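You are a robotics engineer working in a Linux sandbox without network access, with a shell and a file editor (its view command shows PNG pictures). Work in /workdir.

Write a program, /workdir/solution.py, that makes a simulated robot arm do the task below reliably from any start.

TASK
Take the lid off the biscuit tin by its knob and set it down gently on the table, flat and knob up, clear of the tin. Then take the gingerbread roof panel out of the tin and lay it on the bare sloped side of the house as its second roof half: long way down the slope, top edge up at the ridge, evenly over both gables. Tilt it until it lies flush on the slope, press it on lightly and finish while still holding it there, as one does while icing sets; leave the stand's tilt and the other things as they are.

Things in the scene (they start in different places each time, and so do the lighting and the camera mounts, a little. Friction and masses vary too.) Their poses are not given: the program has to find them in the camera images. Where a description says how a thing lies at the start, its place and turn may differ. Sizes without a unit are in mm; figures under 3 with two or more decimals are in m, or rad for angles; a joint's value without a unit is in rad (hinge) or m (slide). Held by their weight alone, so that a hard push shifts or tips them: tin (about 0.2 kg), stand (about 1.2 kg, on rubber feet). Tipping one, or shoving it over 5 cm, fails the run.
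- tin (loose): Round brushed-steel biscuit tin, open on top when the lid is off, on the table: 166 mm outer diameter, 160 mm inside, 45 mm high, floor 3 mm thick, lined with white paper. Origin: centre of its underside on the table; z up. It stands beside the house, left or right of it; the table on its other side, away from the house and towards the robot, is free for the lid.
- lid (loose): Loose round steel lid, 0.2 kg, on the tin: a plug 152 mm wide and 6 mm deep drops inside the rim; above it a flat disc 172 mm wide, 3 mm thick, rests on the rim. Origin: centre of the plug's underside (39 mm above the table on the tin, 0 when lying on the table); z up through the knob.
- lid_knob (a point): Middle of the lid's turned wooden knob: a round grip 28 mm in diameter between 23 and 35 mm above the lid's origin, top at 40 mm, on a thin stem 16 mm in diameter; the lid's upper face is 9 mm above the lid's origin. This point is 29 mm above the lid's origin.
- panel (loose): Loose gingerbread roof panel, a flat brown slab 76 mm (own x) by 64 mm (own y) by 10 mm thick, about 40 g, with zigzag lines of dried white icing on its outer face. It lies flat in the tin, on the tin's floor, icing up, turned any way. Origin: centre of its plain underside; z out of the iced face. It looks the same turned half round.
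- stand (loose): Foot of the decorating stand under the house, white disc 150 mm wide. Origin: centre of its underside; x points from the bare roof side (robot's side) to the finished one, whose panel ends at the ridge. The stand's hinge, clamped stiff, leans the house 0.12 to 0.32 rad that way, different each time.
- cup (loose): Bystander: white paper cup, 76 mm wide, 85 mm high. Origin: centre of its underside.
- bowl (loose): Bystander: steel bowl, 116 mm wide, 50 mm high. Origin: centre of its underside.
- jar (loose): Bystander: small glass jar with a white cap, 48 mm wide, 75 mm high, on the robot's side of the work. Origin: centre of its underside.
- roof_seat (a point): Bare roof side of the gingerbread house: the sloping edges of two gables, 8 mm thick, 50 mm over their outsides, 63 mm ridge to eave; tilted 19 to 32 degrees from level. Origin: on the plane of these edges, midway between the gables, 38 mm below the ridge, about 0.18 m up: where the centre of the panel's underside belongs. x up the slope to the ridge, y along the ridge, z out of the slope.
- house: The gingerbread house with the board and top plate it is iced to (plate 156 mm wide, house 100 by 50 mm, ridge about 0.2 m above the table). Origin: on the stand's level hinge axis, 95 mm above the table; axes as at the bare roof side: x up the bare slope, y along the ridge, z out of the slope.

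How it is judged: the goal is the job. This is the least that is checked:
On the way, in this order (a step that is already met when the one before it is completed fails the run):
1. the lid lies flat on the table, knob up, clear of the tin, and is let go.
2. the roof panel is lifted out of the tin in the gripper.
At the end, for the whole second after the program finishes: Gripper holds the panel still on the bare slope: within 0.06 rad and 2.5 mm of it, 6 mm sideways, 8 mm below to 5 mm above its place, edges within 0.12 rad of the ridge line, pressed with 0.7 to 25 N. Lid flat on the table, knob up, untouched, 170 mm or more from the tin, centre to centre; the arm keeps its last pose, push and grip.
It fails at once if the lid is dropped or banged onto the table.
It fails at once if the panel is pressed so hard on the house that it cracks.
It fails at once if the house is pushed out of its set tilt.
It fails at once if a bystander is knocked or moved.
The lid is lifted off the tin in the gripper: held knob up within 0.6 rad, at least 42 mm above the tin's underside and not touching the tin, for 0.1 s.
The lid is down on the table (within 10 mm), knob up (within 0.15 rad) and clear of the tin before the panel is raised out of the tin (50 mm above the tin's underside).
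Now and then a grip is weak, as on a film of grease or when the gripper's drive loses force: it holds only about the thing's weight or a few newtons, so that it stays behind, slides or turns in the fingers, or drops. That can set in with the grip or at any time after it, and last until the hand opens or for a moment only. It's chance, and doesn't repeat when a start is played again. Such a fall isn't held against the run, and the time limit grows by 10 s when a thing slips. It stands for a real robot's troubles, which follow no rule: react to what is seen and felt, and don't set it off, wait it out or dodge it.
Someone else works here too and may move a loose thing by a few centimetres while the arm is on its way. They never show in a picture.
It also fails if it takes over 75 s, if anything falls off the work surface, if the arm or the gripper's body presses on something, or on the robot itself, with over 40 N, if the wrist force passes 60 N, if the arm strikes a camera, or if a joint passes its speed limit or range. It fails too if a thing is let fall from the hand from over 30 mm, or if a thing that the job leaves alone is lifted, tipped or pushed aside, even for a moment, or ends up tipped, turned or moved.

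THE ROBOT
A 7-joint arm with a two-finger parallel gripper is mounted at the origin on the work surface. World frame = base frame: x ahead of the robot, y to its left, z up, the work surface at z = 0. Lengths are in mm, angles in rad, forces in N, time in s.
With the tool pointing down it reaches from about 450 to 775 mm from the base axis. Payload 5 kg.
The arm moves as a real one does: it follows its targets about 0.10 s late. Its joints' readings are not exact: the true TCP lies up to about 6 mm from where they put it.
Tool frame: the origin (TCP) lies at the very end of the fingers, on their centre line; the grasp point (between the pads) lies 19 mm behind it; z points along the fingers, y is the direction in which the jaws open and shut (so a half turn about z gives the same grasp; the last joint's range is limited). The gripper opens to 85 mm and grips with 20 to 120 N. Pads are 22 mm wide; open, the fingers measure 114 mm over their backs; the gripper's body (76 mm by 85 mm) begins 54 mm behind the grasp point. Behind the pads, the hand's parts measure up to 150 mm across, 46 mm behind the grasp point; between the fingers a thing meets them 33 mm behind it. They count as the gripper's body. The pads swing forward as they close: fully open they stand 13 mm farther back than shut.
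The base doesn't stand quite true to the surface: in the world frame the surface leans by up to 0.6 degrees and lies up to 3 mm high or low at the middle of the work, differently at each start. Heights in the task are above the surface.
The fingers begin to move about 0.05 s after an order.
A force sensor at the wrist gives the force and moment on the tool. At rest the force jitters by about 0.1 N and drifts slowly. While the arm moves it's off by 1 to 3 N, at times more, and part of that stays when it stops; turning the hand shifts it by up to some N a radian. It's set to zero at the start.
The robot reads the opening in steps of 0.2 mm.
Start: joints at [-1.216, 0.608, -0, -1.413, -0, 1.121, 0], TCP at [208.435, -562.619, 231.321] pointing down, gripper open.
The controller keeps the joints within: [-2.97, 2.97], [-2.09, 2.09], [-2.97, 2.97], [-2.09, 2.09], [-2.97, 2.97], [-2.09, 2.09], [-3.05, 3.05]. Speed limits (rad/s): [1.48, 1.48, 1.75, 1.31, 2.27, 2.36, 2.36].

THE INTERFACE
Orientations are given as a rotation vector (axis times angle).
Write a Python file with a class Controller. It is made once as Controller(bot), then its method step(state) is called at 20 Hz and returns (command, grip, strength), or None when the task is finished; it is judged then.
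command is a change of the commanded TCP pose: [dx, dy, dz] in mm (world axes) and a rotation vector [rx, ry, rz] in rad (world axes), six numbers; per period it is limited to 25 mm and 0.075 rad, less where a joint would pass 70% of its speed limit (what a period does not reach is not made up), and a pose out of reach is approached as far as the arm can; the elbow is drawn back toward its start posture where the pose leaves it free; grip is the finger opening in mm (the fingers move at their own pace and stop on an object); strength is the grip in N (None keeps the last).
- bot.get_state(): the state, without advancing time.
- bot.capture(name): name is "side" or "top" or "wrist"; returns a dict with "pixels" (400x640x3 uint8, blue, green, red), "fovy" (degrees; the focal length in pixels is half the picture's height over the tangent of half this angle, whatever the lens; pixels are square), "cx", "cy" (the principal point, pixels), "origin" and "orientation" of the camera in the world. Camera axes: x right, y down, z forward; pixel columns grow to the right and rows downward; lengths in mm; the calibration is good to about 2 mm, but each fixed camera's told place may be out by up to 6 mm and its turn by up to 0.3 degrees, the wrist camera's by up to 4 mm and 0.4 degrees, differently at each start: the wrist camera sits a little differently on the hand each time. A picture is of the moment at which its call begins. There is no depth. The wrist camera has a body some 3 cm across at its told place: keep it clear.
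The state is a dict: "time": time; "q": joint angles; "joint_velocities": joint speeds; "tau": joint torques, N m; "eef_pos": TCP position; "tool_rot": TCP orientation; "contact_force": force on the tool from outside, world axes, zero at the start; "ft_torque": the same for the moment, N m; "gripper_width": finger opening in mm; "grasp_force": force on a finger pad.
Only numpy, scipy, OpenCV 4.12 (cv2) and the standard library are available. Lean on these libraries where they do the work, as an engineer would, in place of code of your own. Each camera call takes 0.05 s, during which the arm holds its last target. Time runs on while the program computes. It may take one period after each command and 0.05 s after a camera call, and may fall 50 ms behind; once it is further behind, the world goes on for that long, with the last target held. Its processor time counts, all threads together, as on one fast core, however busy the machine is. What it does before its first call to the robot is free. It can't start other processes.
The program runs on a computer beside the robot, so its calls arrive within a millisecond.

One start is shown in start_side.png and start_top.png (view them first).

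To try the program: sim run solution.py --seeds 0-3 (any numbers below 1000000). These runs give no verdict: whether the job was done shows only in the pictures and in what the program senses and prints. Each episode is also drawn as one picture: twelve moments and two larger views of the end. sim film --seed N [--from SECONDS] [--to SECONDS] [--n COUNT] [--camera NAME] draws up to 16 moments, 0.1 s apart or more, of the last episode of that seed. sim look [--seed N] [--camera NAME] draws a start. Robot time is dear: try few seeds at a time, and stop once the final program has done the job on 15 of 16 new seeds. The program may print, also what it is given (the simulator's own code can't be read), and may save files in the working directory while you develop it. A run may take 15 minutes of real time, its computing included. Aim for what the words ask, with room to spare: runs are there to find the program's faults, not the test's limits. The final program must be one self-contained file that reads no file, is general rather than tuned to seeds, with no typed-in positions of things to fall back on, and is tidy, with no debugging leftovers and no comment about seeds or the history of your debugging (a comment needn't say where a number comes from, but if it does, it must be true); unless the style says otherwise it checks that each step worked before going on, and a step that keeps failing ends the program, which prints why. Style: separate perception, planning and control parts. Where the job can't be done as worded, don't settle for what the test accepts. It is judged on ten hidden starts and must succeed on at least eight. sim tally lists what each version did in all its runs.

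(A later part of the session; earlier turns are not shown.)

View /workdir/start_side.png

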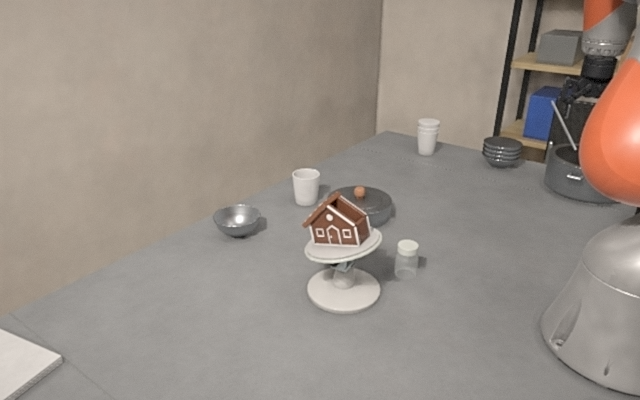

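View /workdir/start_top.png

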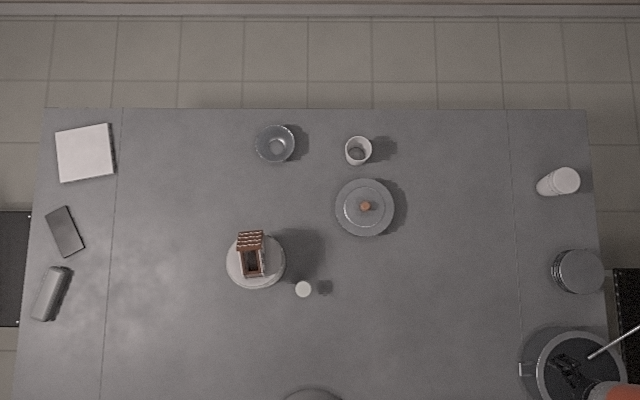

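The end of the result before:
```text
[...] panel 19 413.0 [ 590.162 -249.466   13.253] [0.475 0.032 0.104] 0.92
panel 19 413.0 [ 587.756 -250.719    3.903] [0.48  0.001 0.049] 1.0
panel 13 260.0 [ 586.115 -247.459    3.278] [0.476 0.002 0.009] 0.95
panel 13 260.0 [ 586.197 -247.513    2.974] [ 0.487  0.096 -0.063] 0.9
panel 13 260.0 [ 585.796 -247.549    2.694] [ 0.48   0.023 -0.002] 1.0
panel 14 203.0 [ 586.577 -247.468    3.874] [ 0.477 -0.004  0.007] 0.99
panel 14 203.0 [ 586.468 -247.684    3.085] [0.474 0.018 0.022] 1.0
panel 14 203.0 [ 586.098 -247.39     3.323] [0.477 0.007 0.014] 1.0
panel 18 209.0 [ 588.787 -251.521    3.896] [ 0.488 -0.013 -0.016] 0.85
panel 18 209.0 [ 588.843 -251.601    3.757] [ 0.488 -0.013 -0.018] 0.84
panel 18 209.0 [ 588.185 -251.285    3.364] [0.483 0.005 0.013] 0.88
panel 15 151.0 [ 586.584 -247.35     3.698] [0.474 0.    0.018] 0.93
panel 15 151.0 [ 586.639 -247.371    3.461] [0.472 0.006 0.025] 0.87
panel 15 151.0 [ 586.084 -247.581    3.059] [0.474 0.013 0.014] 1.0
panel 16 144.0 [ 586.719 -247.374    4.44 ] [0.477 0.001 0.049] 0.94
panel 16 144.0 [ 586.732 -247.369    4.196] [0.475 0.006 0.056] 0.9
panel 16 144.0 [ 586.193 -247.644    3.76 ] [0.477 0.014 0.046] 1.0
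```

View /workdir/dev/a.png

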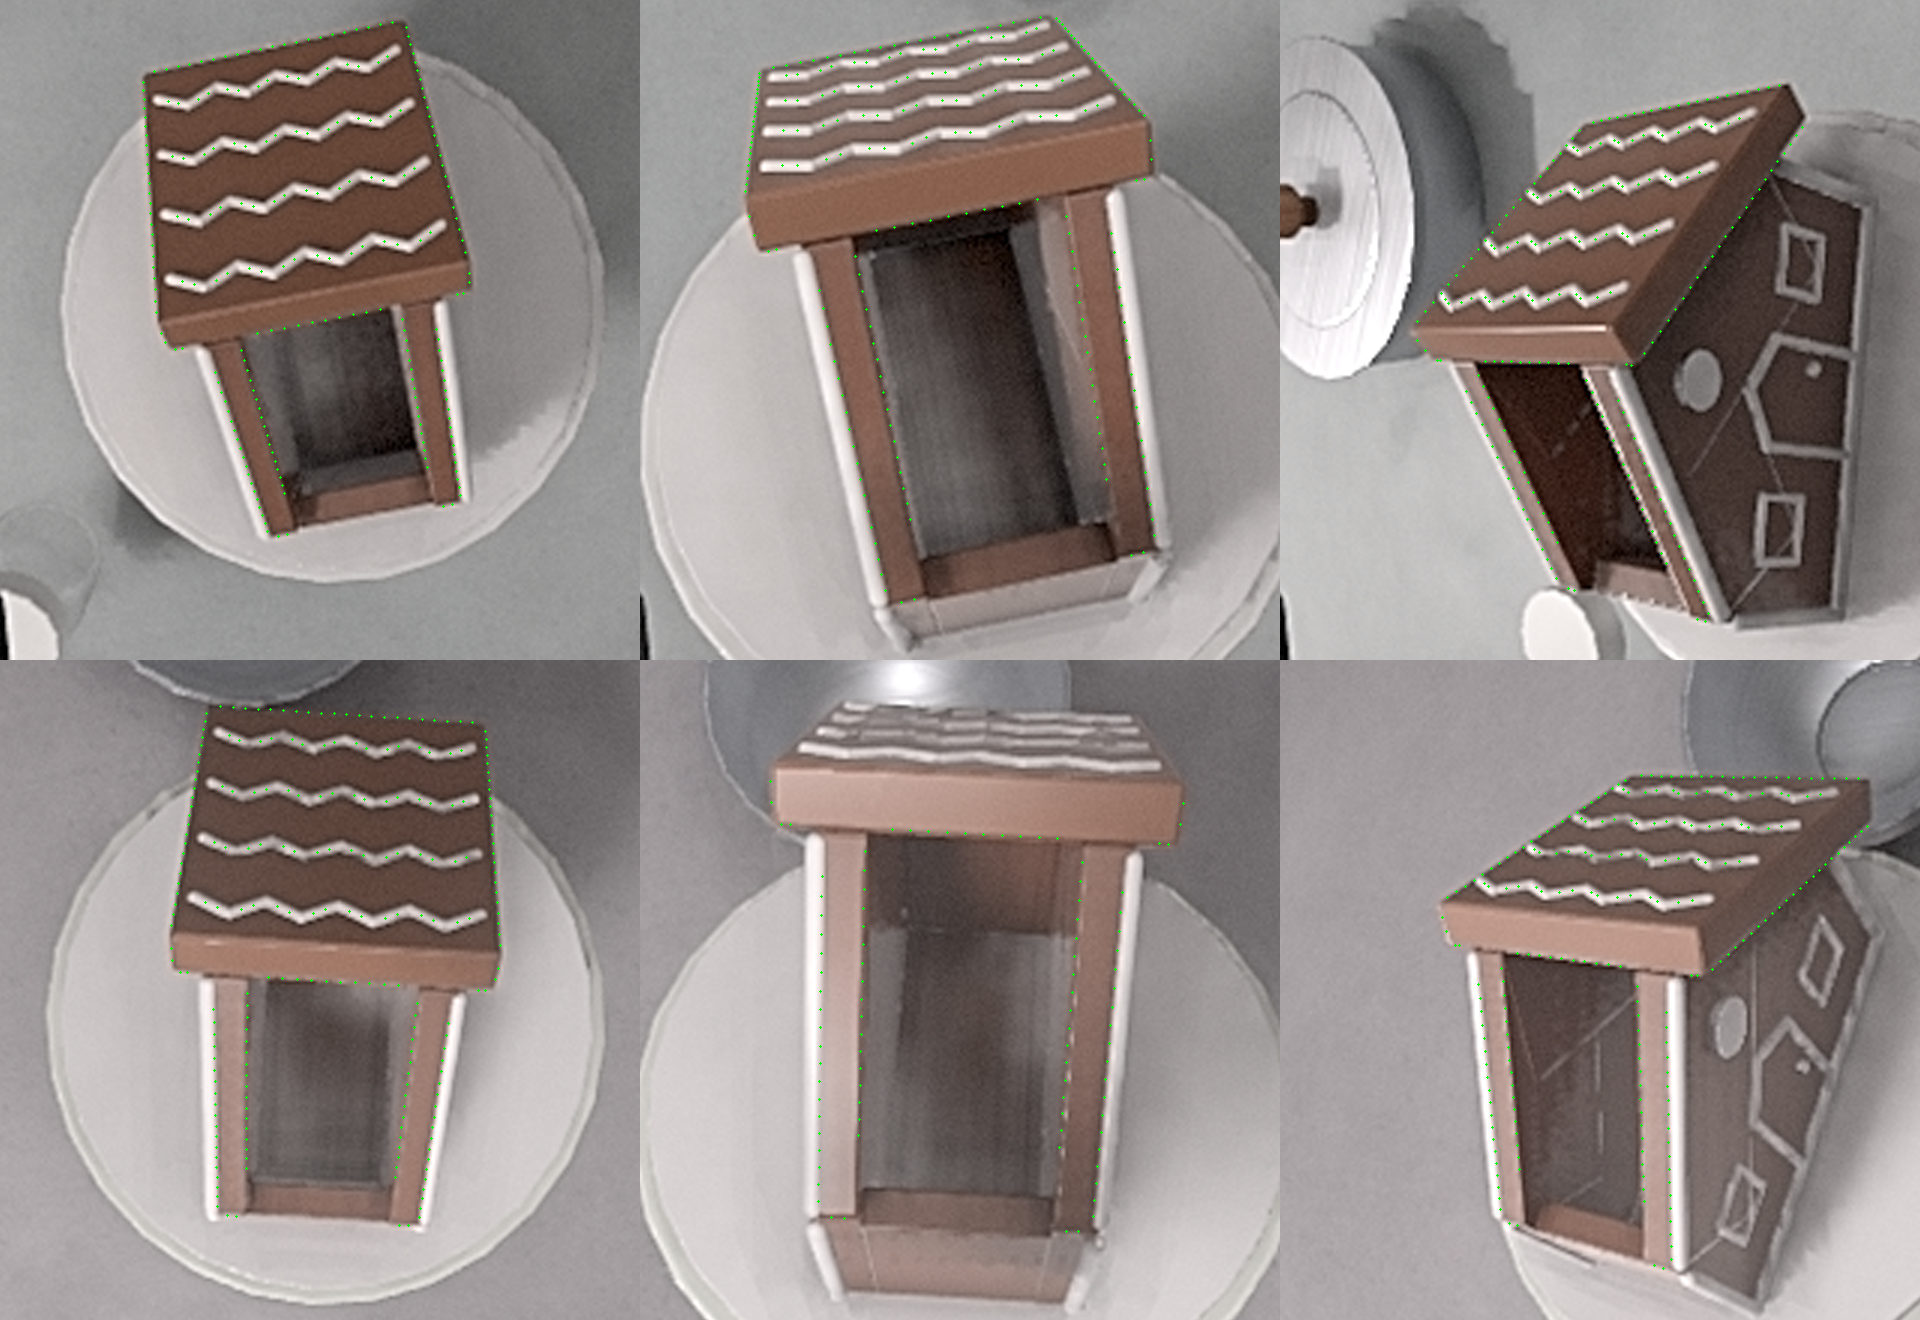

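```bash
cd /workdir; python3 - <<'E'
s=open('dev/part1.py').read()
def rep(a,b):
    global s
    assert a in s,a
    s=s.replace(a,b)
rep("GABLE_OUTSIDE, GABLE_INSIDE, GABLE_LENGTH = 25.0, 17.0, 63.0","GABLE_OUTSIDE, GABLE_INSIDE, GABLE_LENGTH = 25.0, 17.0, 63.0\nGABLE_BEAD = 23.8  # where the icing bead along a gable's edge begins")
rep("BEVEL = 0.5","BEVEL = 0.4");rep("ICING_HEIGHT = 10.3","ICING_HEIGHT = 10.7")
rep("outside = GABLE_OUTSIDE * side","outside = GABLE_BEAD * side")
rep("roof = frame(SEAT_TO_RIDGE * X) * turn(2 * ROOF_PITCH * Y) * frame(PANEL_LENGTH / 2 * X)","ridge = frame(SEAT_TO_RIDGE * X) * turn(2 * ROOF_PITCH * Y)\n    roof = ridge * frame(PANEL_LENGTH / 2 * X) * turn(np.pi * Z)")
rep("return 57.2 -","return 59.2 -")
rep("tip = side * FULL_OPENING / 2 -","tip = side * (FULL_OPENING / 2 + 0.3) -")
rep("circle_outline(LID_RADIUS, ","circle_outline(LID_RADIUS - 1.0, ")
rep("eye[2] > 0.35 * norm(eye)","eye[2] > 0.33 * norm(eye)")
s+='''

class Perception:
    """Finds the things in the camera pictures."""

    def __init__(self, bot):
        self.bot = bot
        self.mount_error = np.zeros(3)
        self.camera_in_tool = None

    def wrist_shot(self):
        state = self.bot.get_state()
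        tool = frame(state["eef_pos"], Rotation.from_rotvec(state["tool_rot"]))
        view = View(self.bot.capture("wrist"), tool.rotation.apply(self.mount_error))
        return view, tool, state["gripper_width"]

    def calibrate(self):
        """Find where the wrist camera really sits from how it sees the open fingers."""
        view, tool, _ = self.wrist_shot()
        start = coarse_match(view, pads_outline, [tool], 20)
        fit = fit_outline(view, pads_outline, start, (4, 4, 4, 0.001, 0.001, 0.005), tool, tool.rotation)
        if fit.support > 0.5:
            self.mount_error = -tool.inv().apply(fit.pose.translation)
        self.camera_in_tool = tool.inv().apply(view.origin) + self.mount_error

    def look(self):
        """A wrist picture with the fingers masked, and the pose of the tool that took it."""
        view, tool, opening = self.wrist_shot()
        tip = -pad_setback(opening)
        for side in (1, -1):
            face = side * opening / 2
            pad = box_corners((-12, face - side, tip + 1), (12, face + side * 15, tip - PAD_LENGTH))
            links = box_corners((-19, face, tip - PAD_LENGTH), (19, face + side * 35, -100))
            view.hide(tool.apply(pad))
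            view.hide(tool.apply(links))
        return view, tool

    def survey(self):
        """Rough poses of the roof seat and the lid, and points on whatever stands on the table."""
        view = View(self.bot.capture("top"), icing_pixels=5)

        def in_reach(blob):
            return blob.centre[0] > 350 and norm(blob.centre[:2]) < 850

        houses = [b for b in view.blobs(SEAT_HEIGHT - 10, 0.06)
                  if in_reach(b) and 85 < b.length < 150 and 45 < b.width < 100]
        if not houses:
            raise StepFailed("the house is not in sight")
        house = max(houses, key=lambda b: b.length * b.width * b.fill)
        knobs = [b for b in view.blobs(LID_ON_TIN + KNOB_HIGH, 0.06)
                 if in_reach(b) and 14 < b.width and b.length < 42
                 and level_distance(b.centre, house.centre) > 130]
        if not knobs:
            raise StepFailed("the lid's knob is not in sight")
        knob = min(knobs, key=lambda b: abs(b.width - 2 * KNOB_RADIUS))
        seat = frame(house.centre + 10 * Z - sloped(house.yaw).apply(25 * X),
                     sloped(house.yaw, SLOPE_RANGE.mean()))
        lid = frame(knob.centre - KNOB_HIGH * Z)
        grey = cv2.medianBlur(cv2.cvtColor(view.pixels, cv2.COLOR_BGR2GRAY), 5)
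        edges = np.argwhere(np.hypot(*gradient(grey, 0.8)) > 0.04 * grey)
        return seat, lid, view.on_level(edges[:, ::-1], TIN_HEIGHT)[:, :2]

    @staticmethod
    def checked(fit, name, support=0.6):
        if fit.support < support:
            raise StepFailed(f"cannot make out the {name}")
        return fit.pose

    def find_seat(self, view, guess):
        guesses = [frame(guess.translation, sloped(heading(guess) + yaw, slope))
                   for yaw in np.linspace(-0.3, 0.3, 7) for slope in np.linspace(*SLOPE_RANGE, 5)[1:4]]
        start = coarse_match(view, house_outline, guesses, 100)
        fit = fit_outline(view, house_outline, start, (30, 30, 8, 0.005, 0.1, 0.2),
                          axes=sloped(heading(start)), reaches=(8, 6, 4, 3))
        if not SLOPE_RANGE[0] - 0.06 < tilt(fit.pose) < SLOPE_RANGE[1] + 0.06:
            raise StepFailed("the measured roof slope is implausible")
        return self.checked(fit, "house")

    def follow_seat(self, view, seat):
        """The seat seen from close by, where only a shift on the table can be told."""
        fit = fit_outline(view, house_outline, seat, (3, 3, 0.1, 0.001, 0.001, 0.02))
        return self.checked(fit, "house where it was", 0.5)

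    def find_lid(self, view, guess):
        start = coarse_match(view, lid_outline, [guess], 140)
        return self.checked(fit_outline(view, lid_outline, start, (30, 30, 15, 0.1, 0.1, 0.001),
                                        reaches=(12, 7, 4, 3)), "lid")

    def find_loose_lid(self, view, near):
        """The lid wherever and however it has come to rest: flat, or leaning on the tin."""
        knobs = [b for b in view.blobs(55.0, 0.1) if 18 < b.width and b.length < 45]
        if not knobs:
            raise StepFailed("the lid's knob is not in sight")
        pixel = view.project(min(knobs, key=lambda b: level_distance(b.centre, near)).centre)
        leans = [turn(0 * Z)] + [turn(angle * sloped(yaw).apply(X)) for angle in (0.2, 0.4)
                                 for yaw in np.arange(8) * np.pi / 4]
        fits = []
        for height in (KNOB_MID, KNOB_MID + 22, KNOB_MID + LID_ON_TIN):
            knob = frame(view.on_level(pixel, height))
            start = coarse_match(view, lid_outline, [knob * lean * frame(-KNOB_MID * Z) for lean in leans], 8)
            fits.append(fit_outline(view, lid_outline, start, (30, 30, 15, 0.2, 0.2, 0.001),
                                    reaches=(12, 7, 4, 3)))
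        return self.checked(max(fits, key=lambda fit: fit.support), "lid")

    def find_tin(self, view, guess):
        start = coarse_match(view, tin_outline, [guess], 100)
        return self.checked(fit_outline(view, tin_outline, start, (30, 30, 0.1, 0.001, 0.001, 0.001)),
                            "tin", 0.35)

    def find_panel(self, view, guess):
        """The panel lying icing up, near the guess or at a brown patch of about its size."""
        groups = [([guess], 40)]
        for blob in view.blobs(PANEL_THICKNESS, 0.09):
            if 45 < blob.width and blob.length < 125 and blob.fill > 0.75:
                nearness = min(1.0, PANEL_LENGTH / blob.length, PANEL_WIDTH / blob.width)
                face = view.origin + nearness * (blob.centre - view.origin)
                leans = [0 * Z, 0.35 * X, -0.35 * X, 0.35 * Y, -0.35 * Y]
                groups.append(([frame(face, sloped(yaw)) * turn(lean) * frame(-PANEL_THICKNESS * Z)
                                for yaw in (blob.yaw, blob.yaw + np.pi) for lean in leans], 12))
        fits = []
        for guesses, reach in groups:
            start = coarse_match(view, panel_outline, guesses, reach)
            fits.append(fit_outline(view, panel_outline, start, (30, 30, 15, 0.2, 0.2, 0.2),
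                                    reaches=(7, 5, 4, 3)))
            if fits[-1].support > 0.9:
                break
        return self.checked(max(fits, key=lambda fit: fit.support), "panel lying icing up", 0.75)

    def find_held_panel(self, view, tool, held):
        """The panel's pose in the tool frame. It is then masked in the view."""
        spread = (10, 2, 10, 0.01, 0.2, 0.02)
        fit = fit_outline(view, panel_outline, tool * held, spread, axes=tool.rotation)
        if fit.support < 0.75:
            guesses = [tool * held * turn(pitch * Y) for pitch in np.linspace(-0.6, 0.6, 13)]
            start = coarse_match(view, panel_outline, guesses, 32)
            other = fit_outline(view, panel_outline, start, spread, axes=tool.rotation, reaches=(10, 7, 4, 3))
            fit = max(fit, other, key=lambda fit: fit.support)
        panel = self.checked(fit, "panel in the hand")
        view.hide(panel.apply(panel_corners(margin=1.5)))
        return tool.inv() * panel


# -------------------------------------------------------------------- Planning

TRAVEL_HEIGHT = 255.0
KNOB_OPENING, PANEL_OPENING = 60.0, 76.0
KNOB_GRIP_HEIGHT = 13.0  # of the TCP above the lid's origin
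TIP_CLEARANCE = 1.0  # of the shut fingertips above the panel's underside
LID_DISTANCE, LEAST_LID_DISTANCE = 230.0, 195.0
HAND_DOWN = turn(np.pi * X)
PLACE_ON_SEAT = frame(-1.0 * X)  # leaves a hair's gap to the finished half


def raised(pose, height):
    return frame(height * Z) * pose


def upright_hand(position, yaw=0.0):
    return frame(position, sloped(yaw)) * HAND_DOWN


def reach_margin(tool):
    """How far the wrist is from the arm being fully folded or fully stretched."""
    distance = norm(tool.apply(WRIST_IN_TOOL) - SHOULDER)
    return min(distance - WRIST_REACH[0], WRIST_REACH[1] - distance)


def viewpoint(point, height, yaw=0.0):
    """An upright hand pose within reach from which the wrist camera sees the point."""
    position = np.array(point) + height * Z
    radius = norm(position[:2])
    position[:2] *= np.clip(radius, 440.0, 750.0) / radius
    return upright_hand(position, yaw)


def house_viewpoint(seat, height):
    return viewpoint(seat.translation, height, heading(seat))


def route(start, goal, seat):
    """Waypoints to the goal, going over the house if the straight way leads near it."""
    line = np.linspace(start.translation, goal.translation, 20)
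    near = norm(line[:, :2] - stand_centre(seat)[:2], axis=1) < PLATE_RADIUS + 85
    if not np.any(near & (line[:, 2] < TRAVEL_HEIGHT - 10)):
        return [goal]
    overhead = [raised(pose, TRAVEL_HEIGHT - pose.translation[2]) for pose in (start, goal)
                if pose.translation[2] < TRAVEL_HEIGHT - 10]
    return overhead + [goal]


def stand_centre(seat):
    return seat.translation + sloped(heading(seat)).apply(15 * X)


def house_clearance(tool, camera_in_tool, seat):
    """Least gap between balls around the hand's parts and cylinders around stand and house."""
    balls = [(camera_in_tool, 22), ((0, 55, -70), 22), ((0, -55, -70), 22), ((0, 45, -20), 15),
             ((0, -45, -20), 15), ((0, 0, -115), 50), ((0, 0, -180), 55)]
    gaps = []
    for centre, radius in balls:
        centre = tool.apply(np.array(centre, float))
        out = level_distance(centre, stand_centre(seat))
        for wide, top in ((PLATE_RADIUS + 3, 145.0), (65.0, 210.0)):
            gaps.append(np.hypot(max(out - wide, 0), max(centre[2] - top, 0)) - radius)
    return min(gaps)


def lid_spot(tin, seat, clutter):
    """A free place for the lid on the tin's other side, away from the house."""
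    side = np.sign(tin.translation[1] - seat.translation[1])
    options = []
    for angle in np.radians(np.arange(0, 71, 5)):
        spot = tin.translation + LID_DISTANCE * (side * np.cos(angle) * Y - np.sin(angle) * X)
        if reach_margin(upright_hand(spot + 60 * Z)) > 30:
            room = min(norm(clutter - spot[:2], axis=1).min(), LID_RADIUS + 50)
            options.append((room - 20 * abs(angle - 0.6), spot))
    if not options:
        raise StepFailed("there is no place for the lid within reach")
    return max(options, key=lambda option: option[0])[1]


def knob_grasp(lid):
    lean = Rotation.align_vectors(lid.rotation.apply(Z), Z)[0]
    return frame(lid.apply(KNOB_GRIP_HEIGHT * Z), lean) * HAND_DOWN


def grip_on_panel(lean):
    """The tool in the panel's frame: across its width, leaning towards its top edge."""
    tips = frame((TIP_CLEARANCE + PAD_HALF_WIDTH * abs(np.sin(lean))) * Z - 10 * lean * X)
    return tips * turn(lean * Y) * HAND_DOWN * frame(pad_setback(PANEL_WIDTH - 2) * Z)


def panel_grasp(panel, seat, camera_in_tool):
    """The tool's pose in the panel's frame: which end goes up the roof, and the hand's lean.

    The arm cannot fold far enough to stand square on the slope of a house near the
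    base; the hand then takes the panel at a lean.
    """
    options = []
    for end in (0.0, np.pi):
        for lean in np.arange(0, 0.36, 0.05):
            grip = turn(end * Z) * grip_on_panel(lean)
            tool = panel * grip
            yaw = heading(tool)
            wrist_turn = yaw - np.arctan2(tool.translation[1], tool.translation[0])
            on_roof = norm(panel.translation - seat.translation) < 40
            gap = np.inf if on_roof else house_clearance(tool, camera_in_tool, seat)
            if max(abs(yaw), abs(wrist_turn)) > 2.7 or gap < 3 or reach_margin(tool) < 0:
                continue
            cramped = max(0.0, 25 - reach_margin(seat * grip_on_panel(lean)))
            cost = abs(yaw - heading(seat)) + 4 * lean + 0.2 * cramped + 0.2 * max(0.0, 30 - gap)
            options.append((cost, grip))
    if not options:
        raise StepFailed("the panel lies where the hand cannot take it")
    return min(options, key=lambda option: option[0])[1]


def top_edge_forward(held):
    """The held panel's frame with x towards the camera's side, the end that meets the ridge."""
    return held if held.rotation.apply(X)[0] > 0 else held * turn(np.pi * Z)


def seating_pose(seat, held, gap):
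    return seat * PLACE_ON_SEAT * frame(gap * Z) * top_edge_forward(held).inv()


def difference(a, b):
    """Distance and angle between two poses."""
    change = a.inv() * b
    return norm(change.translation), change.rotation.magnitude()


# --------------------------------------------------------------------- Control

GRIP_STRENGTH = 50.0
BUMP_FORCE = 10.0
PRESS_FORCE = 5.0


class Arm:
    """Motions, written as generators that yield one command per period."""

    def __init__(self, state):
        self.opening = FULL_OPENING
        self.held_width = None
        self.wrenches = deque(maxlen=6)
        self.sense(state)
        self.target = self.pose

    def sense(self, state):
        self.pose = frame(state["eef_pos"], Rotation.from_rotvec(state["tool_rot"]))
        self.width, self.grip_force = state["gripper_width"], state["grasp_force"]
        self.wrenches.append(np.concatenate([state["contact_force"], 1000 * np.array(state["ft_torque"])]))

    @property
    def holding(self):
        return self.held_width is not None

    def command(self, pose):
        if self.holding and self.width < self.held_width - 5:
            self.held_width = None
            raise StepFailed("it slipped out of the fingers")
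        change = np.concatenate([pose.translation - self.target.translation,
                                 (pose.rotation * self.target.rotation.inv()).as_rotvec()])
        self.target = pose
        yield change

    def wait(self, seconds):
        for _ in range(round(seconds / PERIOD)):
            yield from self.command(self.target)

    def resting_wrench(self):
        yield from self.wait(self.wrenches.maxlen * PERIOD)
        return np.mean(self.wrenches, axis=0)

    def glide(self, goal, speed=280.0):
        """A smooth straight move at a mean speed, which backs away from anything it meets."""
        start = self.target
        shift = goal.translation - start.translation
        spin = (goal.rotation * start.rotation.inv()).as_rotvec()
        seconds = max(norm(shift) / speed, np.sqrt(norm(shift) / 200), norm(spin) / 0.8,
                      np.sqrt(norm(spin) / 0.3), 0.15)
        shares = np.linspace(0, 1, int(np.ceil(seconds / PERIOD)) + 1)
        path = [frame(start.translation + s * shift, Rotation.from_rotvec(s * spin) * start.rotation)
                for s in shares ** 2 * (3 - 2 * shares)]
        for index in range(1, len(path)):
            yield from self.command(path[index])
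            if index >= self.wrenches.maxlen and norm((self.wrenches[-1] - self.wrenches[0])[:3]) > BUMP_FORCE:
                for pose in path[max(index - 8, 0):index - 2][::-1]:
                    yield from self.command(pose)
                raise StepFailed("the hand met something on its way")

    def move(self, goal, speed=280.0):
        """Glide, come to rest, and make up what the joints' speed limits cut off."""
        for _ in range(3):
            yield from self.glide(goal, speed)
            yield from self.wait(0.2)
            distance, angle = difference(self.pose, goal)
            if distance < 0.5 and angle < 0.004:
                return
            self.target = self.pose
        if distance > 3 or angle > 0.02:
            raise StepFailed("the arm does not reach its target")

    def travel(self, waypoints):
        for waypoint in waypoints[:-1]:
            yield from self.glide(waypoint)
        yield from self.move(waypoints[-1])

    def touch(self, direction, distance, force, speed=4.0):
        """Creep on until something pushes back, and stay there. Returns whether it did."""
        rest = yield from self.resting_wrench()
        for _ in range(int(distance / speed / PERIOD)):
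            yield from self.command(frame(direction * speed * PERIOD) * self.target)
            if (rest - self.wrenches[-1])[:3] @ direction > force:
                ahead = (self.target.translation - self.pose.translation) @ direction
                yield from self.command(frame(-ahead * direction) * self.target)
                return True
        return False

    def grip(self, width):
        """Close on a thing of the given width and check that it is firmly held."""
        self.opening = width - 16
        yield from self.wait(0.35 + (self.width - width) / 130)
        if abs(self.width - width) > 5 or self.grip_force < GRIP_STRENGTH / 3:
            raise StepFailed(f"poor grip: {self.width:.1f} mm wide, {self.grip_force:.1f} N")
        self.held_width = self.width

    def release(self, opening):
        self.held_width, self.opening = None, opening
        yield from self.wait(0.15 + abs(opening - self.width) / 130)

    def press_flush(self, seat, travel):
        """Press the panel on the slope and tilt it until the push is borne in the middle.

        Returns the wrench felt before the contact.
        """
        rest = yield from self.resting_wrench()
        start = self.target
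        support = seat * frame((SEAT_TO_RIDGE - GABLE_LENGTH / 2) * X)
        half = np.array([GABLE_LENGTH / 2, GABLE_OUTSIDE, 0.0])
        tilted = np.zeros(3)
        steady = 0
        for _ in range(round(7.0 / PERIOD)):
            push, centre = self.push_on(support, rest)
            advance = np.clip(0.015 * (PRESS_FORCE - push), -0.3, 0.3) if push > 0.8 else 0.15
            centre = np.clip(centre, -half, half)
            off_centre = centre - np.clip(centre, -0.4 * half, 0.4 * half)
            spin = np.clip(tilted + 4e-5 * np.cross(off_centre, Z), -0.04, 0.04) - tilted
            tilted += spin
            steady = steady + 1 if abs(push - PRESS_FORCE) < 1.0 and norm(spin) < 2e-4 else 0
            if steady >= 8:
                break
            pivot = support * frame(centre)
            yield from self.command(pivot * frame(-advance * Z) * turn(spin) * pivot.inv() * self.target)
            if (start.translation - self.target.translation) @ seat.rotation.apply(Z) > travel:
                raise StepFailed("the panel gives way instead of bearing on the roof")
        return rest

    def push_on(self, surface, rest):
        """The force along a surface's normal and the point in it where that force acts."""
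        wrench = (self.wrenches[-1] + self.wrenches[-2]) / 2 - rest
        force, moment = surface.rotation.inv().apply(wrench.reshape(2, 3))
        moment += np.cross((surface.inv() * self.pose).apply(SENSOR_IN_TOOL), force)
        return force[2], np.cross(Z, moment) / force[2] if force[2] > 2.0 else np.zeros(3)


# ------------------------------------------------------------------------ Task

class Task:
    """The job's steps, and what is known of the things so far."""

    def __init__(self, arm, eyes):
        self.arm, self.eyes = arm, eyes
        self.seat = self.lid = self.tin = self.panel = self.held = self.clutter = None

    def run(self):
        self.eyes.calibrate()
        try:
            yield from self.insist("survey the table", self.survey, 3)
            yield from self.insist("measure the house", self.measure_house, 3)
            yield from self.insist("move the lid", self.move_lid, 5)
            yield from self.insist("lay the panel", self.lay_panel, 6)
            print("Done: holding the panel on the roof.")
        except StepFailed as failure:
            print(f"Stopped: {failure}.")

    def insist(self, name, step, tries):
        for attempt in range(tries):
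            try:
                return (yield from step(attempt))
            except StepFailed as failure:
                reason = failure
                print(f"Try {attempt + 1} to {name} failed: {reason}.")
        raise StepFailed(f"could not {name}: {reason}")

    def go(self, goal):
        yield from self.arm.travel(route(self.arm.target, goal, self.seat))

    def let_go(self, opening, height):
        """Open the hand and rise straight up to at least the given height."""
        yield from self.arm.release(opening)
        yield from self.arm.move(raised(self.arm.target, max(0.0, height - self.arm.target.translation[2])))

    def survey(self, attempt):
        yield from self.arm.wait(0.3 * attempt)
        self.seat, self.lid, self.clutter = self.eyes.survey()
        self.tin = raised(self.lid, -LID_ON_TIN)

    def measure_house(self, attempt):
        yield from self.arm.move(house_viewpoint(self.seat, 110 + 25 * attempt))
        self.seat = self.eyes.find_seat(self.eyes.look()[0], self.seat)

    # The lid.

    def move_lid(self, attempt):
        if attempt:
            yield from self.recover_lid()
            if self.lid_is_parked():
                return
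        else:
            yield from self.go(viewpoint(self.lid.translation, 110))
            self.see_lid()
        yield from self.lift_lid()
        spot = lid_spot(self.tin, self.seat, self.clutter)
        yield from self.arm.move(upright_hand(spot + (90 + KNOB_GRIP_HEIGHT) * Z), 200.0)
        yield from self.set_lid_down()
        yield from self.let_go(FULL_OPENING, 110)
        self.see_lid()
        if not self.lid_is_parked():
            raise StepFailed("the lid does not lie flat and clear of the tin")

    def see_lid(self):
        self.note_lid(self.eyes.find_lid(self.eyes.look()[0], self.lid))

    def note_lid(self, lid):
        """Keep the resting lid's pose and, while it shuts the tin, the tin's too."""
        self.lid = lid
        if tilt(lid) < 0.08 and abs(lid.translation[2] - self.tin.translation[2] - LID_ON_TIN) < 12:
            self.tin = frame(lid.translation - LID_ON_TIN * Z)

    def see_held_lid(self):
        view, tool = self.eyes.look()
        self.lid = self.eyes.find_lid(view, tool * self.held)
        self.held = tool.inv() * self.lid

    def lid_is_parked(self):
        return (tilt(self.lid) < 0.1 and abs(self.lid.translation[2] - self.tin.translation[2]) < 10
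                and level_distance(self.lid.translation, self.tin.translation) > LEAST_LID_DISTANCE)

    def recover_lid(self):
        if self.arm.holding:
            yield from self.arm.touch(-Z, self.arm.pose.translation[2], 3.0, 12.0)
        yield from self.let_go(FULL_OPENING, 170)
        self.note_lid(self.eyes.find_loose_lid(self.eyes.look()[0], self.arm.pose.translation))

    def lift_lid(self):
        self.arm.opening = KNOB_OPENING
        for _ in range(3):
            yield from self.arm.move(raised(knob_grasp(self.lid), 45))
            self.see_lid()
            if level_distance(knob_grasp(self.lid).translation, self.arm.pose.translation) < 6:
                break
        yield from self.arm.move(knob_grasp(self.lid), 70.0)
        self.see_lid()
        if level_distance(knob_grasp(self.lid).translation, self.arm.pose.translation) > 4:
            raise StepFailed("the knob is not between the fingers")
        self.held = self.arm.pose.inv() * self.lid
        yield from self.arm.grip(2 * KNOB_RADIUS)
        yield from self.arm.move(raised(self.arm.target, 90 - self.lid.translation[2]), 70.0)
        self.see_held_lid()

    def set_lid_down(self):
        table = self.tin.translation[2]
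        for gap, speed in ((22.0, 110.0), (5.0, 35.0)):
            self.see_held_lid()
            levelled = Rotation.align_vectors(Z, self.lid.rotation.apply(Z))[0] * self.lid.rotation
            rotation = levelled if tilt(self.lid) > 0.06 else self.lid.rotation
            lid = frame([*self.lid.translation[:2], table + gap], rotation)
            yield from self.arm.move(lid * self.held.inv(), speed)
        if not (yield from self.arm.touch(-Z, 14.0, 1.5, 5.0)):
            raise StepFailed("the lid did not meet the table")
        self.lid = self.arm.pose * self.held

    # The panel.

    def lay_panel(self, attempt):
        if attempt == 0:
            yield from self.look_into_tin()
        elif self.arm.holding:
            yield from self.return_panel()
            yield from self.look_into_tin()
        else:
            yield from self.search_panel(attempt)
        yield from self.lift_panel()
        yield from self.align_panel()
        yield from self.press_panel()

    def look_into_tin(self):
        yield from self.go(viewpoint(self.tin.translation - 15 * X, 110))
        view, _ = self.eyes.look()
        self.panel = raised(self.tin, TIN_FLOOR)
        self.tin = self.eyes.find_tin(view, self.tin)
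        self.panel = self.eyes.find_panel(view, self.panel)

    def search_panel(self, attempt):
        """Find the panel again after it was missed or lost."""
        below = self.arm.pose.translation * [1, 1, 0]
        at_tin = level_distance(below, self.tin.translation) < TIN_RADIUS and self.arm.pose.translation[2] < 100
        height = 110 if at_tin else TRAVEL_HEIGHT + 20 * attempt
        yield from self.let_go(PANEL_OPENING, height)
        yield from self.arm.move(viewpoint(below, height, heading(self.arm.pose)))
        self.panel = self.eyes.find_panel(self.eyes.look()[0], self.panel)

    def see_held_panel(self):
        """Measure the panel in the hand anew. Returns the view and whether the panel has slid."""
        view, tool = self.eyes.look()
        before, self.held = self.held, self.eyes.find_held_panel(view, tool, self.held)
        self.panel = tool * self.held
        distance, angle = difference(before, self.held)
        return view, distance > 2.0 or angle > 0.08

    def lift_panel(self):
        self.arm.opening = PANEL_OPENING
        for _ in range(4):
            aimed = self.panel
            grip = panel_grasp(aimed, self.seat, self.eyes.camera_in_tool)
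            yield from self.go(aimed * frame(50 * Z) * grip)
            self.panel = self.eyes.find_panel(self.eyes.look()[0], aimed)
            distance, angle = difference(aimed, self.panel)
            if distance < 5 and angle < 0.12:
                break
        else:
            raise StepFailed("the panel's place will not settle")
        if tilt(self.panel) < 0.06:
            self.panel = frame(self.panel.translation, sloped(heading(self.panel)))
        up = self.panel.rotation.apply(Z)
        grasp = self.panel * grip
        yield from self.arm.move(grasp, 60.0)
        swing = pad_setback(PANEL_OPENING) - pad_setback(PANEL_WIDTH - 2)
        if (yield from self.arm.touch(-up, swing + TIP_CLEARANCE + 3, 1.5, 5.0)):
            grasp = frame((swing + TIP_CLEARANCE) * up) * self.arm.target
        yield from self.arm.move(grasp)
        yield from self.arm.grip(PANEL_WIDTH)
        self.held = grip.inv()
        self.see_held_panel()
        yield from self.arm.move(frame(60 * up) * self.arm.target, 80.0)
        if self.see_held_panel()[1]:
            raise StepFailed("the panel slid in the fingers")

    def return_panel(self):
        """Put the panel back in the tin, to take it with a fresh grip."""
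        yaw = heading(self.arm.pose)
        yield from self.go(viewpoint(self.tin.translation, 80, yaw))
        view, _ = self.see_held_panel()
        self.tin = self.eyes.find_tin(view, self.tin)
        forward = top_edge_forward(self.held).rotation.apply(X)
        lean = np.clip(np.arctan2(-forward[2], forward[0]), -0.35, 0.35)
        hand = frame(rotation=sloped(yaw, -lean)) * HAND_DOWN
        tips = [side * PAD_HALF_WIDTH * X - pad_setback(self.arm.width) * Z for side in (1, -1)]
        lowest = hand.apply(np.vstack([self.held.apply(panel_corners()), tips]))[:, 2].min()
        centre = (hand * self.held).translation
        place = self.tin.translation + [-centre[0], -centre[1], TIN_FLOOR + 4 - lowest]
        yield from self.arm.glide(frame(place + 55 * Z) * hand)
        yield from self.arm.move(frame(place) * hand, 60.0)
        yield from self.arm.touch(-Z, 12.0, 1.5, 5.0)
        yield from self.let_go(PANEL_OPENING, 70)

    def align_panel(self):
        """Bring the panel to just above the seat, starting over if the house was moved."""
        for _ in range(3):
            yield from self.go(house_viewpoint(self.seat, 80))
            self.seat = self.eyes.find_seat(self.see_held_panel()[0], self.seat)
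            yield from self.arm.move(seating_pose(self.seat, self.held, 25.0), 80.0)
            if self.house_has_stayed():
                yield from self.arm.move(seating_pose(self.seat, self.held, 3.5), 35.0)
                if self.house_has_stayed():
                    return
        raise StepFailed("the house's place will not settle")

    def house_has_stayed(self):
        view, _ = self.see_held_panel()
        try:
            distance, angle = difference(self.seat, self.eyes.follow_seat(view, self.seat))
        except StepFailed:
            return False
        return distance < 3.0 and angle < 0.05

    def press_panel(self):
        yield from self.arm.glide(seating_pose(self.seat, self.held, 3.0))
        rest = yield from self.arm.press_flush(self.seat, 8.0)
        view, _ = self.see_held_panel()
        seat = self.eyes.follow_seat(view, self.seat)
        error = (seat * PLACE_ON_SEAT).inv() * self.arm.pose * top_edge_forward(self.held)
        if norm(error.translation[:2]) > 4.0 or abs(error.translation[2]) > 2.5 or error.rotation.magnitude() > 0.05:
            raise StepFailed("the panel does not lie true on the roof")
        yield from self.arm.wait(0.3)
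        if self.arm.push_on(self.seat, rest)[0] < PRESS_FORCE / 2:
            raise StepFailed("the push on the panel fades")


class Controller:
    def __init__(self, bot):
        self.arm = Arm(bot.get_state())
        self.commands = Task(self.arm, Perception(bot)).run()

    def step(self, state):
        self.arm.sense(state)
        command = next(self.commands, None)
        return None if command is None else (command, self.arm.opening, GRIP_STRENGTH)
'''
rep("import namedtuple","import deque, namedtuple")
open('solution.py','w').write(s)
E
cat > dev/hook.py <<'E'

# ---- development logging
import pickle as _pk, time as _tm
np.set_printoptions(precision=3,suppress=True,linewidth=200)
_S={'bot':None,'f':None}
def _t(): return _S['bot'].get_state()['time']
def _w(*a): _pk.dump(a,_S['f']); _S['f'].flush()
_fo=fit_outline
def fit_outline(view,model,*a,**k):
    f=_fo(view,model,*a,**k)
    _w('fit',_t(),model.__name__,f.pose.as_matrix(),f.support,view.trace(model(f.pose.inv().apply(view.origin)),f.pose)[1]);return f
_pr=print
def print(*a): _pr('%.1f'%_t(),*a); _w('msg',_t(),' '.join(map(str,a)))
class _B:
    def __init__(s,b): s.b=b
    def get_state(s): return s.b.get_state()
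    def capture(s,n):
        st=s.b.get_state();c=s.b.capture(n);_w('cap',st['time'],n,c,st);return c
_to=Arm.touch
def _touch(s,*a):
    z=s.pose.translation[2];r=yield from _to(s,*a);print('touch',r,round(z-s.target.translation[2],2));return r
Arm.touch=_touch
_po=Arm.push_on
def _push(s,su,rest):
    r=_po(s,su,rest);e=su.inv()*s.target*HAND_DOWN;_w('push',_t(),r,e.translation,e.rotation.as_rotvec(),su.rotation.inv().apply((s.wrenches[-1]-rest)[:3]));_S['push']=(su,rest);return r
Arm.push_on=_push
_run=Task.run
def _r(s):
    _S['task']=s
    yield from _run(s)
    if 'push' in _S:
        e=s.seat.inv()*s.arm.pose*top_edge_forward(s.held)
        print('seat',s.seat.translation.round(),'slope %.3f'%tilt(s.seat),'lean %.2f'%tilt(HAND_DOWN*s.held),'err',e.translation.round(1),e.rotation.as_rotvec(),'push',_po(s.arm,*_S['push']))
        yield from s.arm.wait(1.0)
        print('after 1 s',_po(s.arm,*_S['push']));s.eyes.bot.capture('side');s.eyes.bot.capture('wrist')
        if '_extra' in globals(): yield from _extra(s)
Task.run=_r
_C=Controller
class Controller(_C):
    def __init__(s,bot):
        n='dev/d/r_%d.pkl'%(_tm.time()*1e6%1e11);_S['bot']=bot;_S['f']=open(n,'wb');_pr(n);super().__init__(_B(bot))
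    def step(s,st):
        _w('st',st['time'],st);return super().step(st)
E
cat > dev/run.sh <<'E'
cd /workdir; cat solution.py dev/hook.py $2 > dev/logged.py; sim run dev/logged.py --seeds $1
E
cat > dev/show.py <<'E'
import pickle,sys,glob,os,cv2,numpy as np
from scipy.spatial.transform import Rotation as R
sys.path.insert(0,'dev');from tile import tile
np.set_printoptions(precision=3,suppress=True,linewidth=200)
def load(k):
    f=open(max(glob.glob('dev/d/r_*%s*'%k),key=os.path.getmtime),'rb');L=[]
    while 1:
        try:L.append(pickle.load(f))
        except Exception:return L
if __name__=='__main__':
  L=load(sys.argv[1]);kinds=sys.argv[2].split(',');a,b=map(float,sys.argv[3:5]) if len(sys.argv)>3 else (0,999);ims=[]
  for e in L:
    if not a<=e[1]<=b: continue
    if e[0]=='cap': ims.append(cv2.putText(e[3]['pixels'].copy(),'%.1f'%e[1],(5,25),0,.9,(0,0,255),2))
    if e[0]=='fit' and ims:
        for u in e[5]: cv2.circle(ims[-1],tuple(np.rint(u).astype(int)),1,(0,255,0) if e[4]>.6 else (0,0,255),-1)
    if e[0] not in kinds: continue
    if e[0]=='fit': print('%.2f'%e[1],e[2][:-8],e[3][:3,3].round(1),R.from_matrix(e[3][:3,:3]).as_euler('ZYX'),'%.2f'%e[4],len(e[5]))
    elif e[0]=='st': s=e[2];print('%.2f'%e[1],s['eef_pos'].round(1),s['contact_force'].round(1),'%.1f %.1f'%(s['gripper_width'],s['grasp_force']))
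    elif e[0]=='push': print('%.2f %.1f'%(e[1],e[2][0]),e[2][1][:2].round(),e[3].round(2),e[4],e[5].round(1))
    else: print(*e[1:])
  if ims: cv2.imwrite('dev/a.png',cv2.resize(tile(ims,4),None,fx=.62,fy=.62,interpolation=cv2.INTER_AREA))
E
bash dev/run.sh 0; python3 dev/show.py '' fit,push
```

View /workdir/dev/a.png

```text
seed 0: ran (32.01 s, 0.46 s of it while the program computed)
  peaks (forces smoothed over 0.04 s; joint_speed as a share of its limit): {'wrist_N': 12.21, 'joint_speed': 0.48}
  printed:
    dev/d/r_87826549821.pkl
    12.4 touch True 2.7
    19.1 touch True 5.26
    29.6 Done: holding the panel on the roof.
    29.6 seat [ 586. -110.  186.] slope 0.436 lean 0.01 err [-1.  -0.1  0.9] [-0.002  0.004 -0.   ] push (np.float64(4.997693800731349), array([-4.292, -0.322,  0.   ]))
    30.6 after 1 s (np.float64(5.158823345701731), array([ 0.769,  4.217, -0.   ]))
seed 0 drawn, picture: /workdir/pics/film_6_0.png
1 run
0.05 pads [ 206.6 -560.4  231.7] [-1.212 -0.    -3.141] 0.87 68
2.77 house [ 585.9 -109.7  185.6] [ 0.194 -0.437  0.008] 0.99 249
5.12 lid [612.2 234.6  41.9] [0.    0.01  0.019] 1.00 119
5.88 lid [612.2 234.3  41.9] [0.    0.008 0.019] 0.98 106
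6.78 lid [612.  234.   42.5] [0.    0.01  0.012] 0.94 84
8.32 lid [612.  233.7  89.6] [0.    0.009 0.008] 0.97 70
9.78 lid [479.8 421.6  93.5] [ 0.    -0.005 -0.007] 0.94 71
10.68 lid [479.7 421.5  25.4] [ 0.    -0.006 -0.008] 0.93 71
13.93 lid [479.7 422.6   4. ] [0.    0.007 0.021] 0.99 120
15.28 tin [613.9 235.3   3.5] [-0.  0.  0.] 0.89 90
15.28 panel [622.9 238.7   7.2] [-0.242 -0.01  -0.005] 0.90 214
15.38 panel [622.9 238.7   7.2] [-0.242 -0.01  -0.006] 0.90 214
16.52 panel [623.3 237.7   7.2] [-0.243 -0.013  0.009] 1.00 214
19.98 panel [623.4 237.8   6.4] [-0.242 -0.002  0.008] 1.00 186
20.98 panel [623.  237.7  65.7] [-0.243 -0.003  0.011] 1.00 186
23.57 panel [ 585.6 -109.8  270.8] [ 0.196 -0.001  0.007] 0.96 186
23.76 house [ 586.  -110.4  185.5] [ 0.198 -0.436  0.006] 1.00 209
25.26 panel [ 574.7 -112.9  207.6] [ 0.198 -0.429  0.003] 0.97 186
25.26 house [ 585.7 -110.6  185.5] [ 0.198 -0.436  0.006] 1.00 197
26.16 panel [ 583.6 -110.8  188.2] [ 0.197 -0.435  0.008] 0.93 186
26.16 house [ 585.7 -110.7  185.5] [ 0.198 -0.436  0.006] 1.00 193
26.61 -0.0 [0. 0.] [-7.05  0.07 -2.07] [-0.005 -0.006 -0.001] [ 0.1 -0.2  0. ]
26.66 0.2 [0. 0.] [-7.05  0.07 -2.22] [-0.005 -0.006 -0.001] [0.1 0.1 0.3]
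26.71 0.1 [0. 0.] [-7.05  0.07 -2.37] [-0.005 -0.006 -0.001] [-0.1 -0.1 -0.1]
26.76 -0.1 [0. 0.] [-7.05  0.07 -2.52] [-0.005 -0.006 -0.001] [-0.2 -0.2 -0.1]
26.81 -0.0 [0. 0.] [-7.05  0.07 -2.67] [-0.005 -0.006 -0.001] [-0.1 -0.2  0.1]
26.86 0.1 [0. 0.] [-7.05  0.07 -2.82] [-0.005 -0.006 -0.001] [-0.2 -0.   0.1]
26.91 0.0 [0. 0.] [-7.05  0.07 -2.97] [-0.005 -0.006 -0.001] [-0.1  0.1 -0.1]
26.96 0.1 [0. 0.] [-7.05  0.07 -3.12] [-0.005 -0.006 -0.001] [-0.1 -0.1  0.2]
27.01 0.1 [0. 0.] [-7.05  0.07 -3.27] [-0.005 -0.006 -0.001] [ 0.  -0.2  0. ]
27.06 -0.1 [0. 0.] [-7.05  0.07 -3.42] [-0.005 -0.006 -0.001] [-0.  -0.  -0.1]
27.11 -0.2 [0. 0.] [-7.05  0.07 -3.57] [-0.005 -0.006 -0.001] [ 0.1  0.  -0.2]
27.16 -0.2 [0. 0.] [-7.05  0.07 -3.72] [-0.005 -0.006 -0.001] [-0.1 -0.1 -0.1]
27.21 -0.0 [0. 0.] [-7.05  0.07 -3.87] [-0.005 -0.006 -0.001] [-0.2  0.  -0. ]
27.26 -0.2 [0. 0.] [-7.05  0.07 -4.02] [-0.005 -0.006 -0.001] [ 0.1  0.1 -0.3]
27.31 -0.3 [0. 0.] [-7.05  0.07 -4.17] [-0.005 -0.006 -0.001] [-0.  -0.  -0.3]
27.36 0.2 [0. 0.] [-7.05  0.07 -4.32] [-0.005 -0.006 -0.001] [0.  0.1 0.6]
27.41 2.6 [-19. -22.] [-7.05  0.07 -4.47] [-0.005 -0.006 -0.001] [0.  0.3 4.5]
27.46 6.7 [-13. -19.] [-7.05  0.07 -4.52] [-0.005 -0.006 -0.001] [-0.6  0.9  8.9]
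27.51 10.1 [-14. -20.] [-7.05  0.07 -4.5 ] [-0.006 -0.006 -0.001] [ 0.   1.9 11.2]
27.56 11.4 [-14. -15.] [-7.05  0.07 -4.43] [-0.006 -0.006 -0.001] [-0.4  1.9 11.5]
27.61 11.0 [-11. -10.] [-7.05  0.07 -4.34] [-0.006 -0.006 -0.001] [-0.6  1.9 10.4]
27.66 9.2 [-14. -11.] [-7.05  0.07 -4.25] [-0.006 -0.006 -0.001] [-0.5  1.3  8. ]
27.71 6.6 [-15. -14.] [-7.05  0.07 -4.19] [-0.006 -0.006 -0.001] [-0.3  0.9  5.2]
27.76 3.9 [-18. -21.] [-7.05  0.07 -4.17] [-0.006 -0.006 -0.001] [0.  0.6 2.7]
27.81 2.3 [-36. -27.] [-7.05  0.07 -4.19] [-0.007 -0.005 -0.001] [0.4 0.4 1.8]
27.86 1.8 [0. 0.] [-7.05  0.06 -4.27] [-0.007 -0.005 -0.001] [0.1 0.2 1.8]
27.91 2.4 [-18.  15.] [-7.05  0.06 -4.32] [-0.007 -0.005 -0.001] [-0.1 -0.3  3.1]
27.96 4.0 [-11.  17.] [-7.06  0.06 -4.36] [-0.007 -0.004 -0.001] [-0.6 -0.1  5. ]
28.01 5.9 [-6. 19.] [-7.06  0.07 -4.38] [-0.007 -0.004 -0.001] [-0.5  0.4  6.7]
28.06 7.2 [-12.  14.] [-7.06  0.07 -4.37] [-0.007 -0.004 -0.001] [-0.4  0.6  7.7]
28.11 7.8 [-12.   5.] [-7.06  0.07 -4.34] [-0.007 -0.004 -0.001] [-1.   0.5  7.8]
28.16 7.6 [-8.  2.] [-7.06  0.07 -4.3 ] [-0.007 -0.004 -0.001] [-1.   0.5  7.4]
28.21 6.8 [-11.  -4.] [-7.06  0.07 -4.26] [-0.007 -0.004 -0.001] [-0.9  0.6  6.2]
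28.26 5.5 [ -9. -12.] [-7.06  0.07 -4.23] [-0.007 -0.004 -0.001] [-1.   0.4  4.9]
28.31 4.4 [ -5. -11.] [-7.06  0.07 -4.23] [-0.007 -0.004 -0.001] [-0.6 -0.1  3.9]
28.36 3.6 [-12. -11.] [-7.06  0.07 -4.24] [-0.007 -0.004 -0.001] [-0.2 -0.   3.3]
28.41 3.4 [-17. -13.] [-7.06  0.07 -4.26] [-0.007 -0.004 -0.001] [-0.3 -0.1  3.4]
28.46 3.6 [-10. -11.] [-7.06  0.07 -4.29] [-0.007 -0.004 -0.001] [-0.5  0.1  3.8]
28.51 4.3 [-6. -6.] [-7.06  0.07 -4.31] [-0.007 -0.004 -0.001] [-0.4  0.1  4.7]
28.56 5.1 [-7.  1.] [-7.06  0.07 -4.32] [-0.007 -0.004 -0.001] [-0.5  0.2  5.5]
28.61 5.6 [-7.  3.] [-7.06  0.07 -4.32] [-0.007 -0.004 -0.001] [-0.6  0.2  5.8]
28.66 6.0 [-9.  5.] [-7.06  0.07 -4.31] [-0.007 -0.004 -0.001] [-0.6  0.   6.1]
28.71 5.9 [-11.   5.] [-7.06  0.07 -4.29] [-0.007 -0.004 -0.001] [-0.7  0.1  5.8]
28.76 5.7 [-12.   2.] [-7.06  0.07 -4.28] [-0.007 -0.004 -0.001] [-0.5  0.1  5.6]
28.81 5.4 [-16.   1.] [-7.06  0.07 -4.27] [-0.007 -0.004 -0.001] [-0.4  0.1  5.2]
28.86 5.0 [-18.  -1.] [-7.06  0.07 -4.26] [-0.007 -0.004 -0.001] [-0.3  0.2  4.7]
28.91 4.6 [-14.  -3.] [-7.06  0.07 -4.27] [-0.007 -0.004 -0.001] [-0.4  0.1  4.5]
28.96 4.4 [-10.  -2.] [-7.06  0.07 -4.27] [-0.007 -0.004 -0.001] [-0.4  0.1  4.3]
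29.01 4.4 [-15.  -3.] [-7.06  0.07 -4.28] [-0.007 -0.004 -0.001] [-0.3  0.2  4.5]
29.06 4.8 [-15.  -5.] [-7.06  0.07 -4.29] [-0.007 -0.004 -0.001] [-0.5  0.2  5. ]
29.11 5.2 [-11.   1.] [-7.06  0.07 -4.3 ] [-0.007 -0.004 -0.001] [-0.6 -0.   5.3]
29.16 5.3 [-13.   9.] [-7.06  0.07 -4.29] [-0.007 -0.004 -0.001] [-0.3 -0.1  5.4]
29.21 5.3 [-15.   7.] [-7.06  0.07 -4.29] [-0.007 -0.004 -0.001] [-0.5  0.1  5.3]
29.26 5.2 [-8. -2.] [-7.06  0.07 -4.28] [-0.007 -0.003 -0.001] [-0.6  0.3  5.2]
29.31 panel [ 584.8 -110.7  185.9] [ 0.198 -0.432  0.004] 0.88 186
29.31 house [ 585.7 -110.8  185.5] [ 0.199 -0.436  0.006] 1.00 191
29.61 5.0 [-4. -0.] [-0.56  0.07 -4.28] [-0.007 -0.003 -0.001] [-0.4  0.1  5. ]
```

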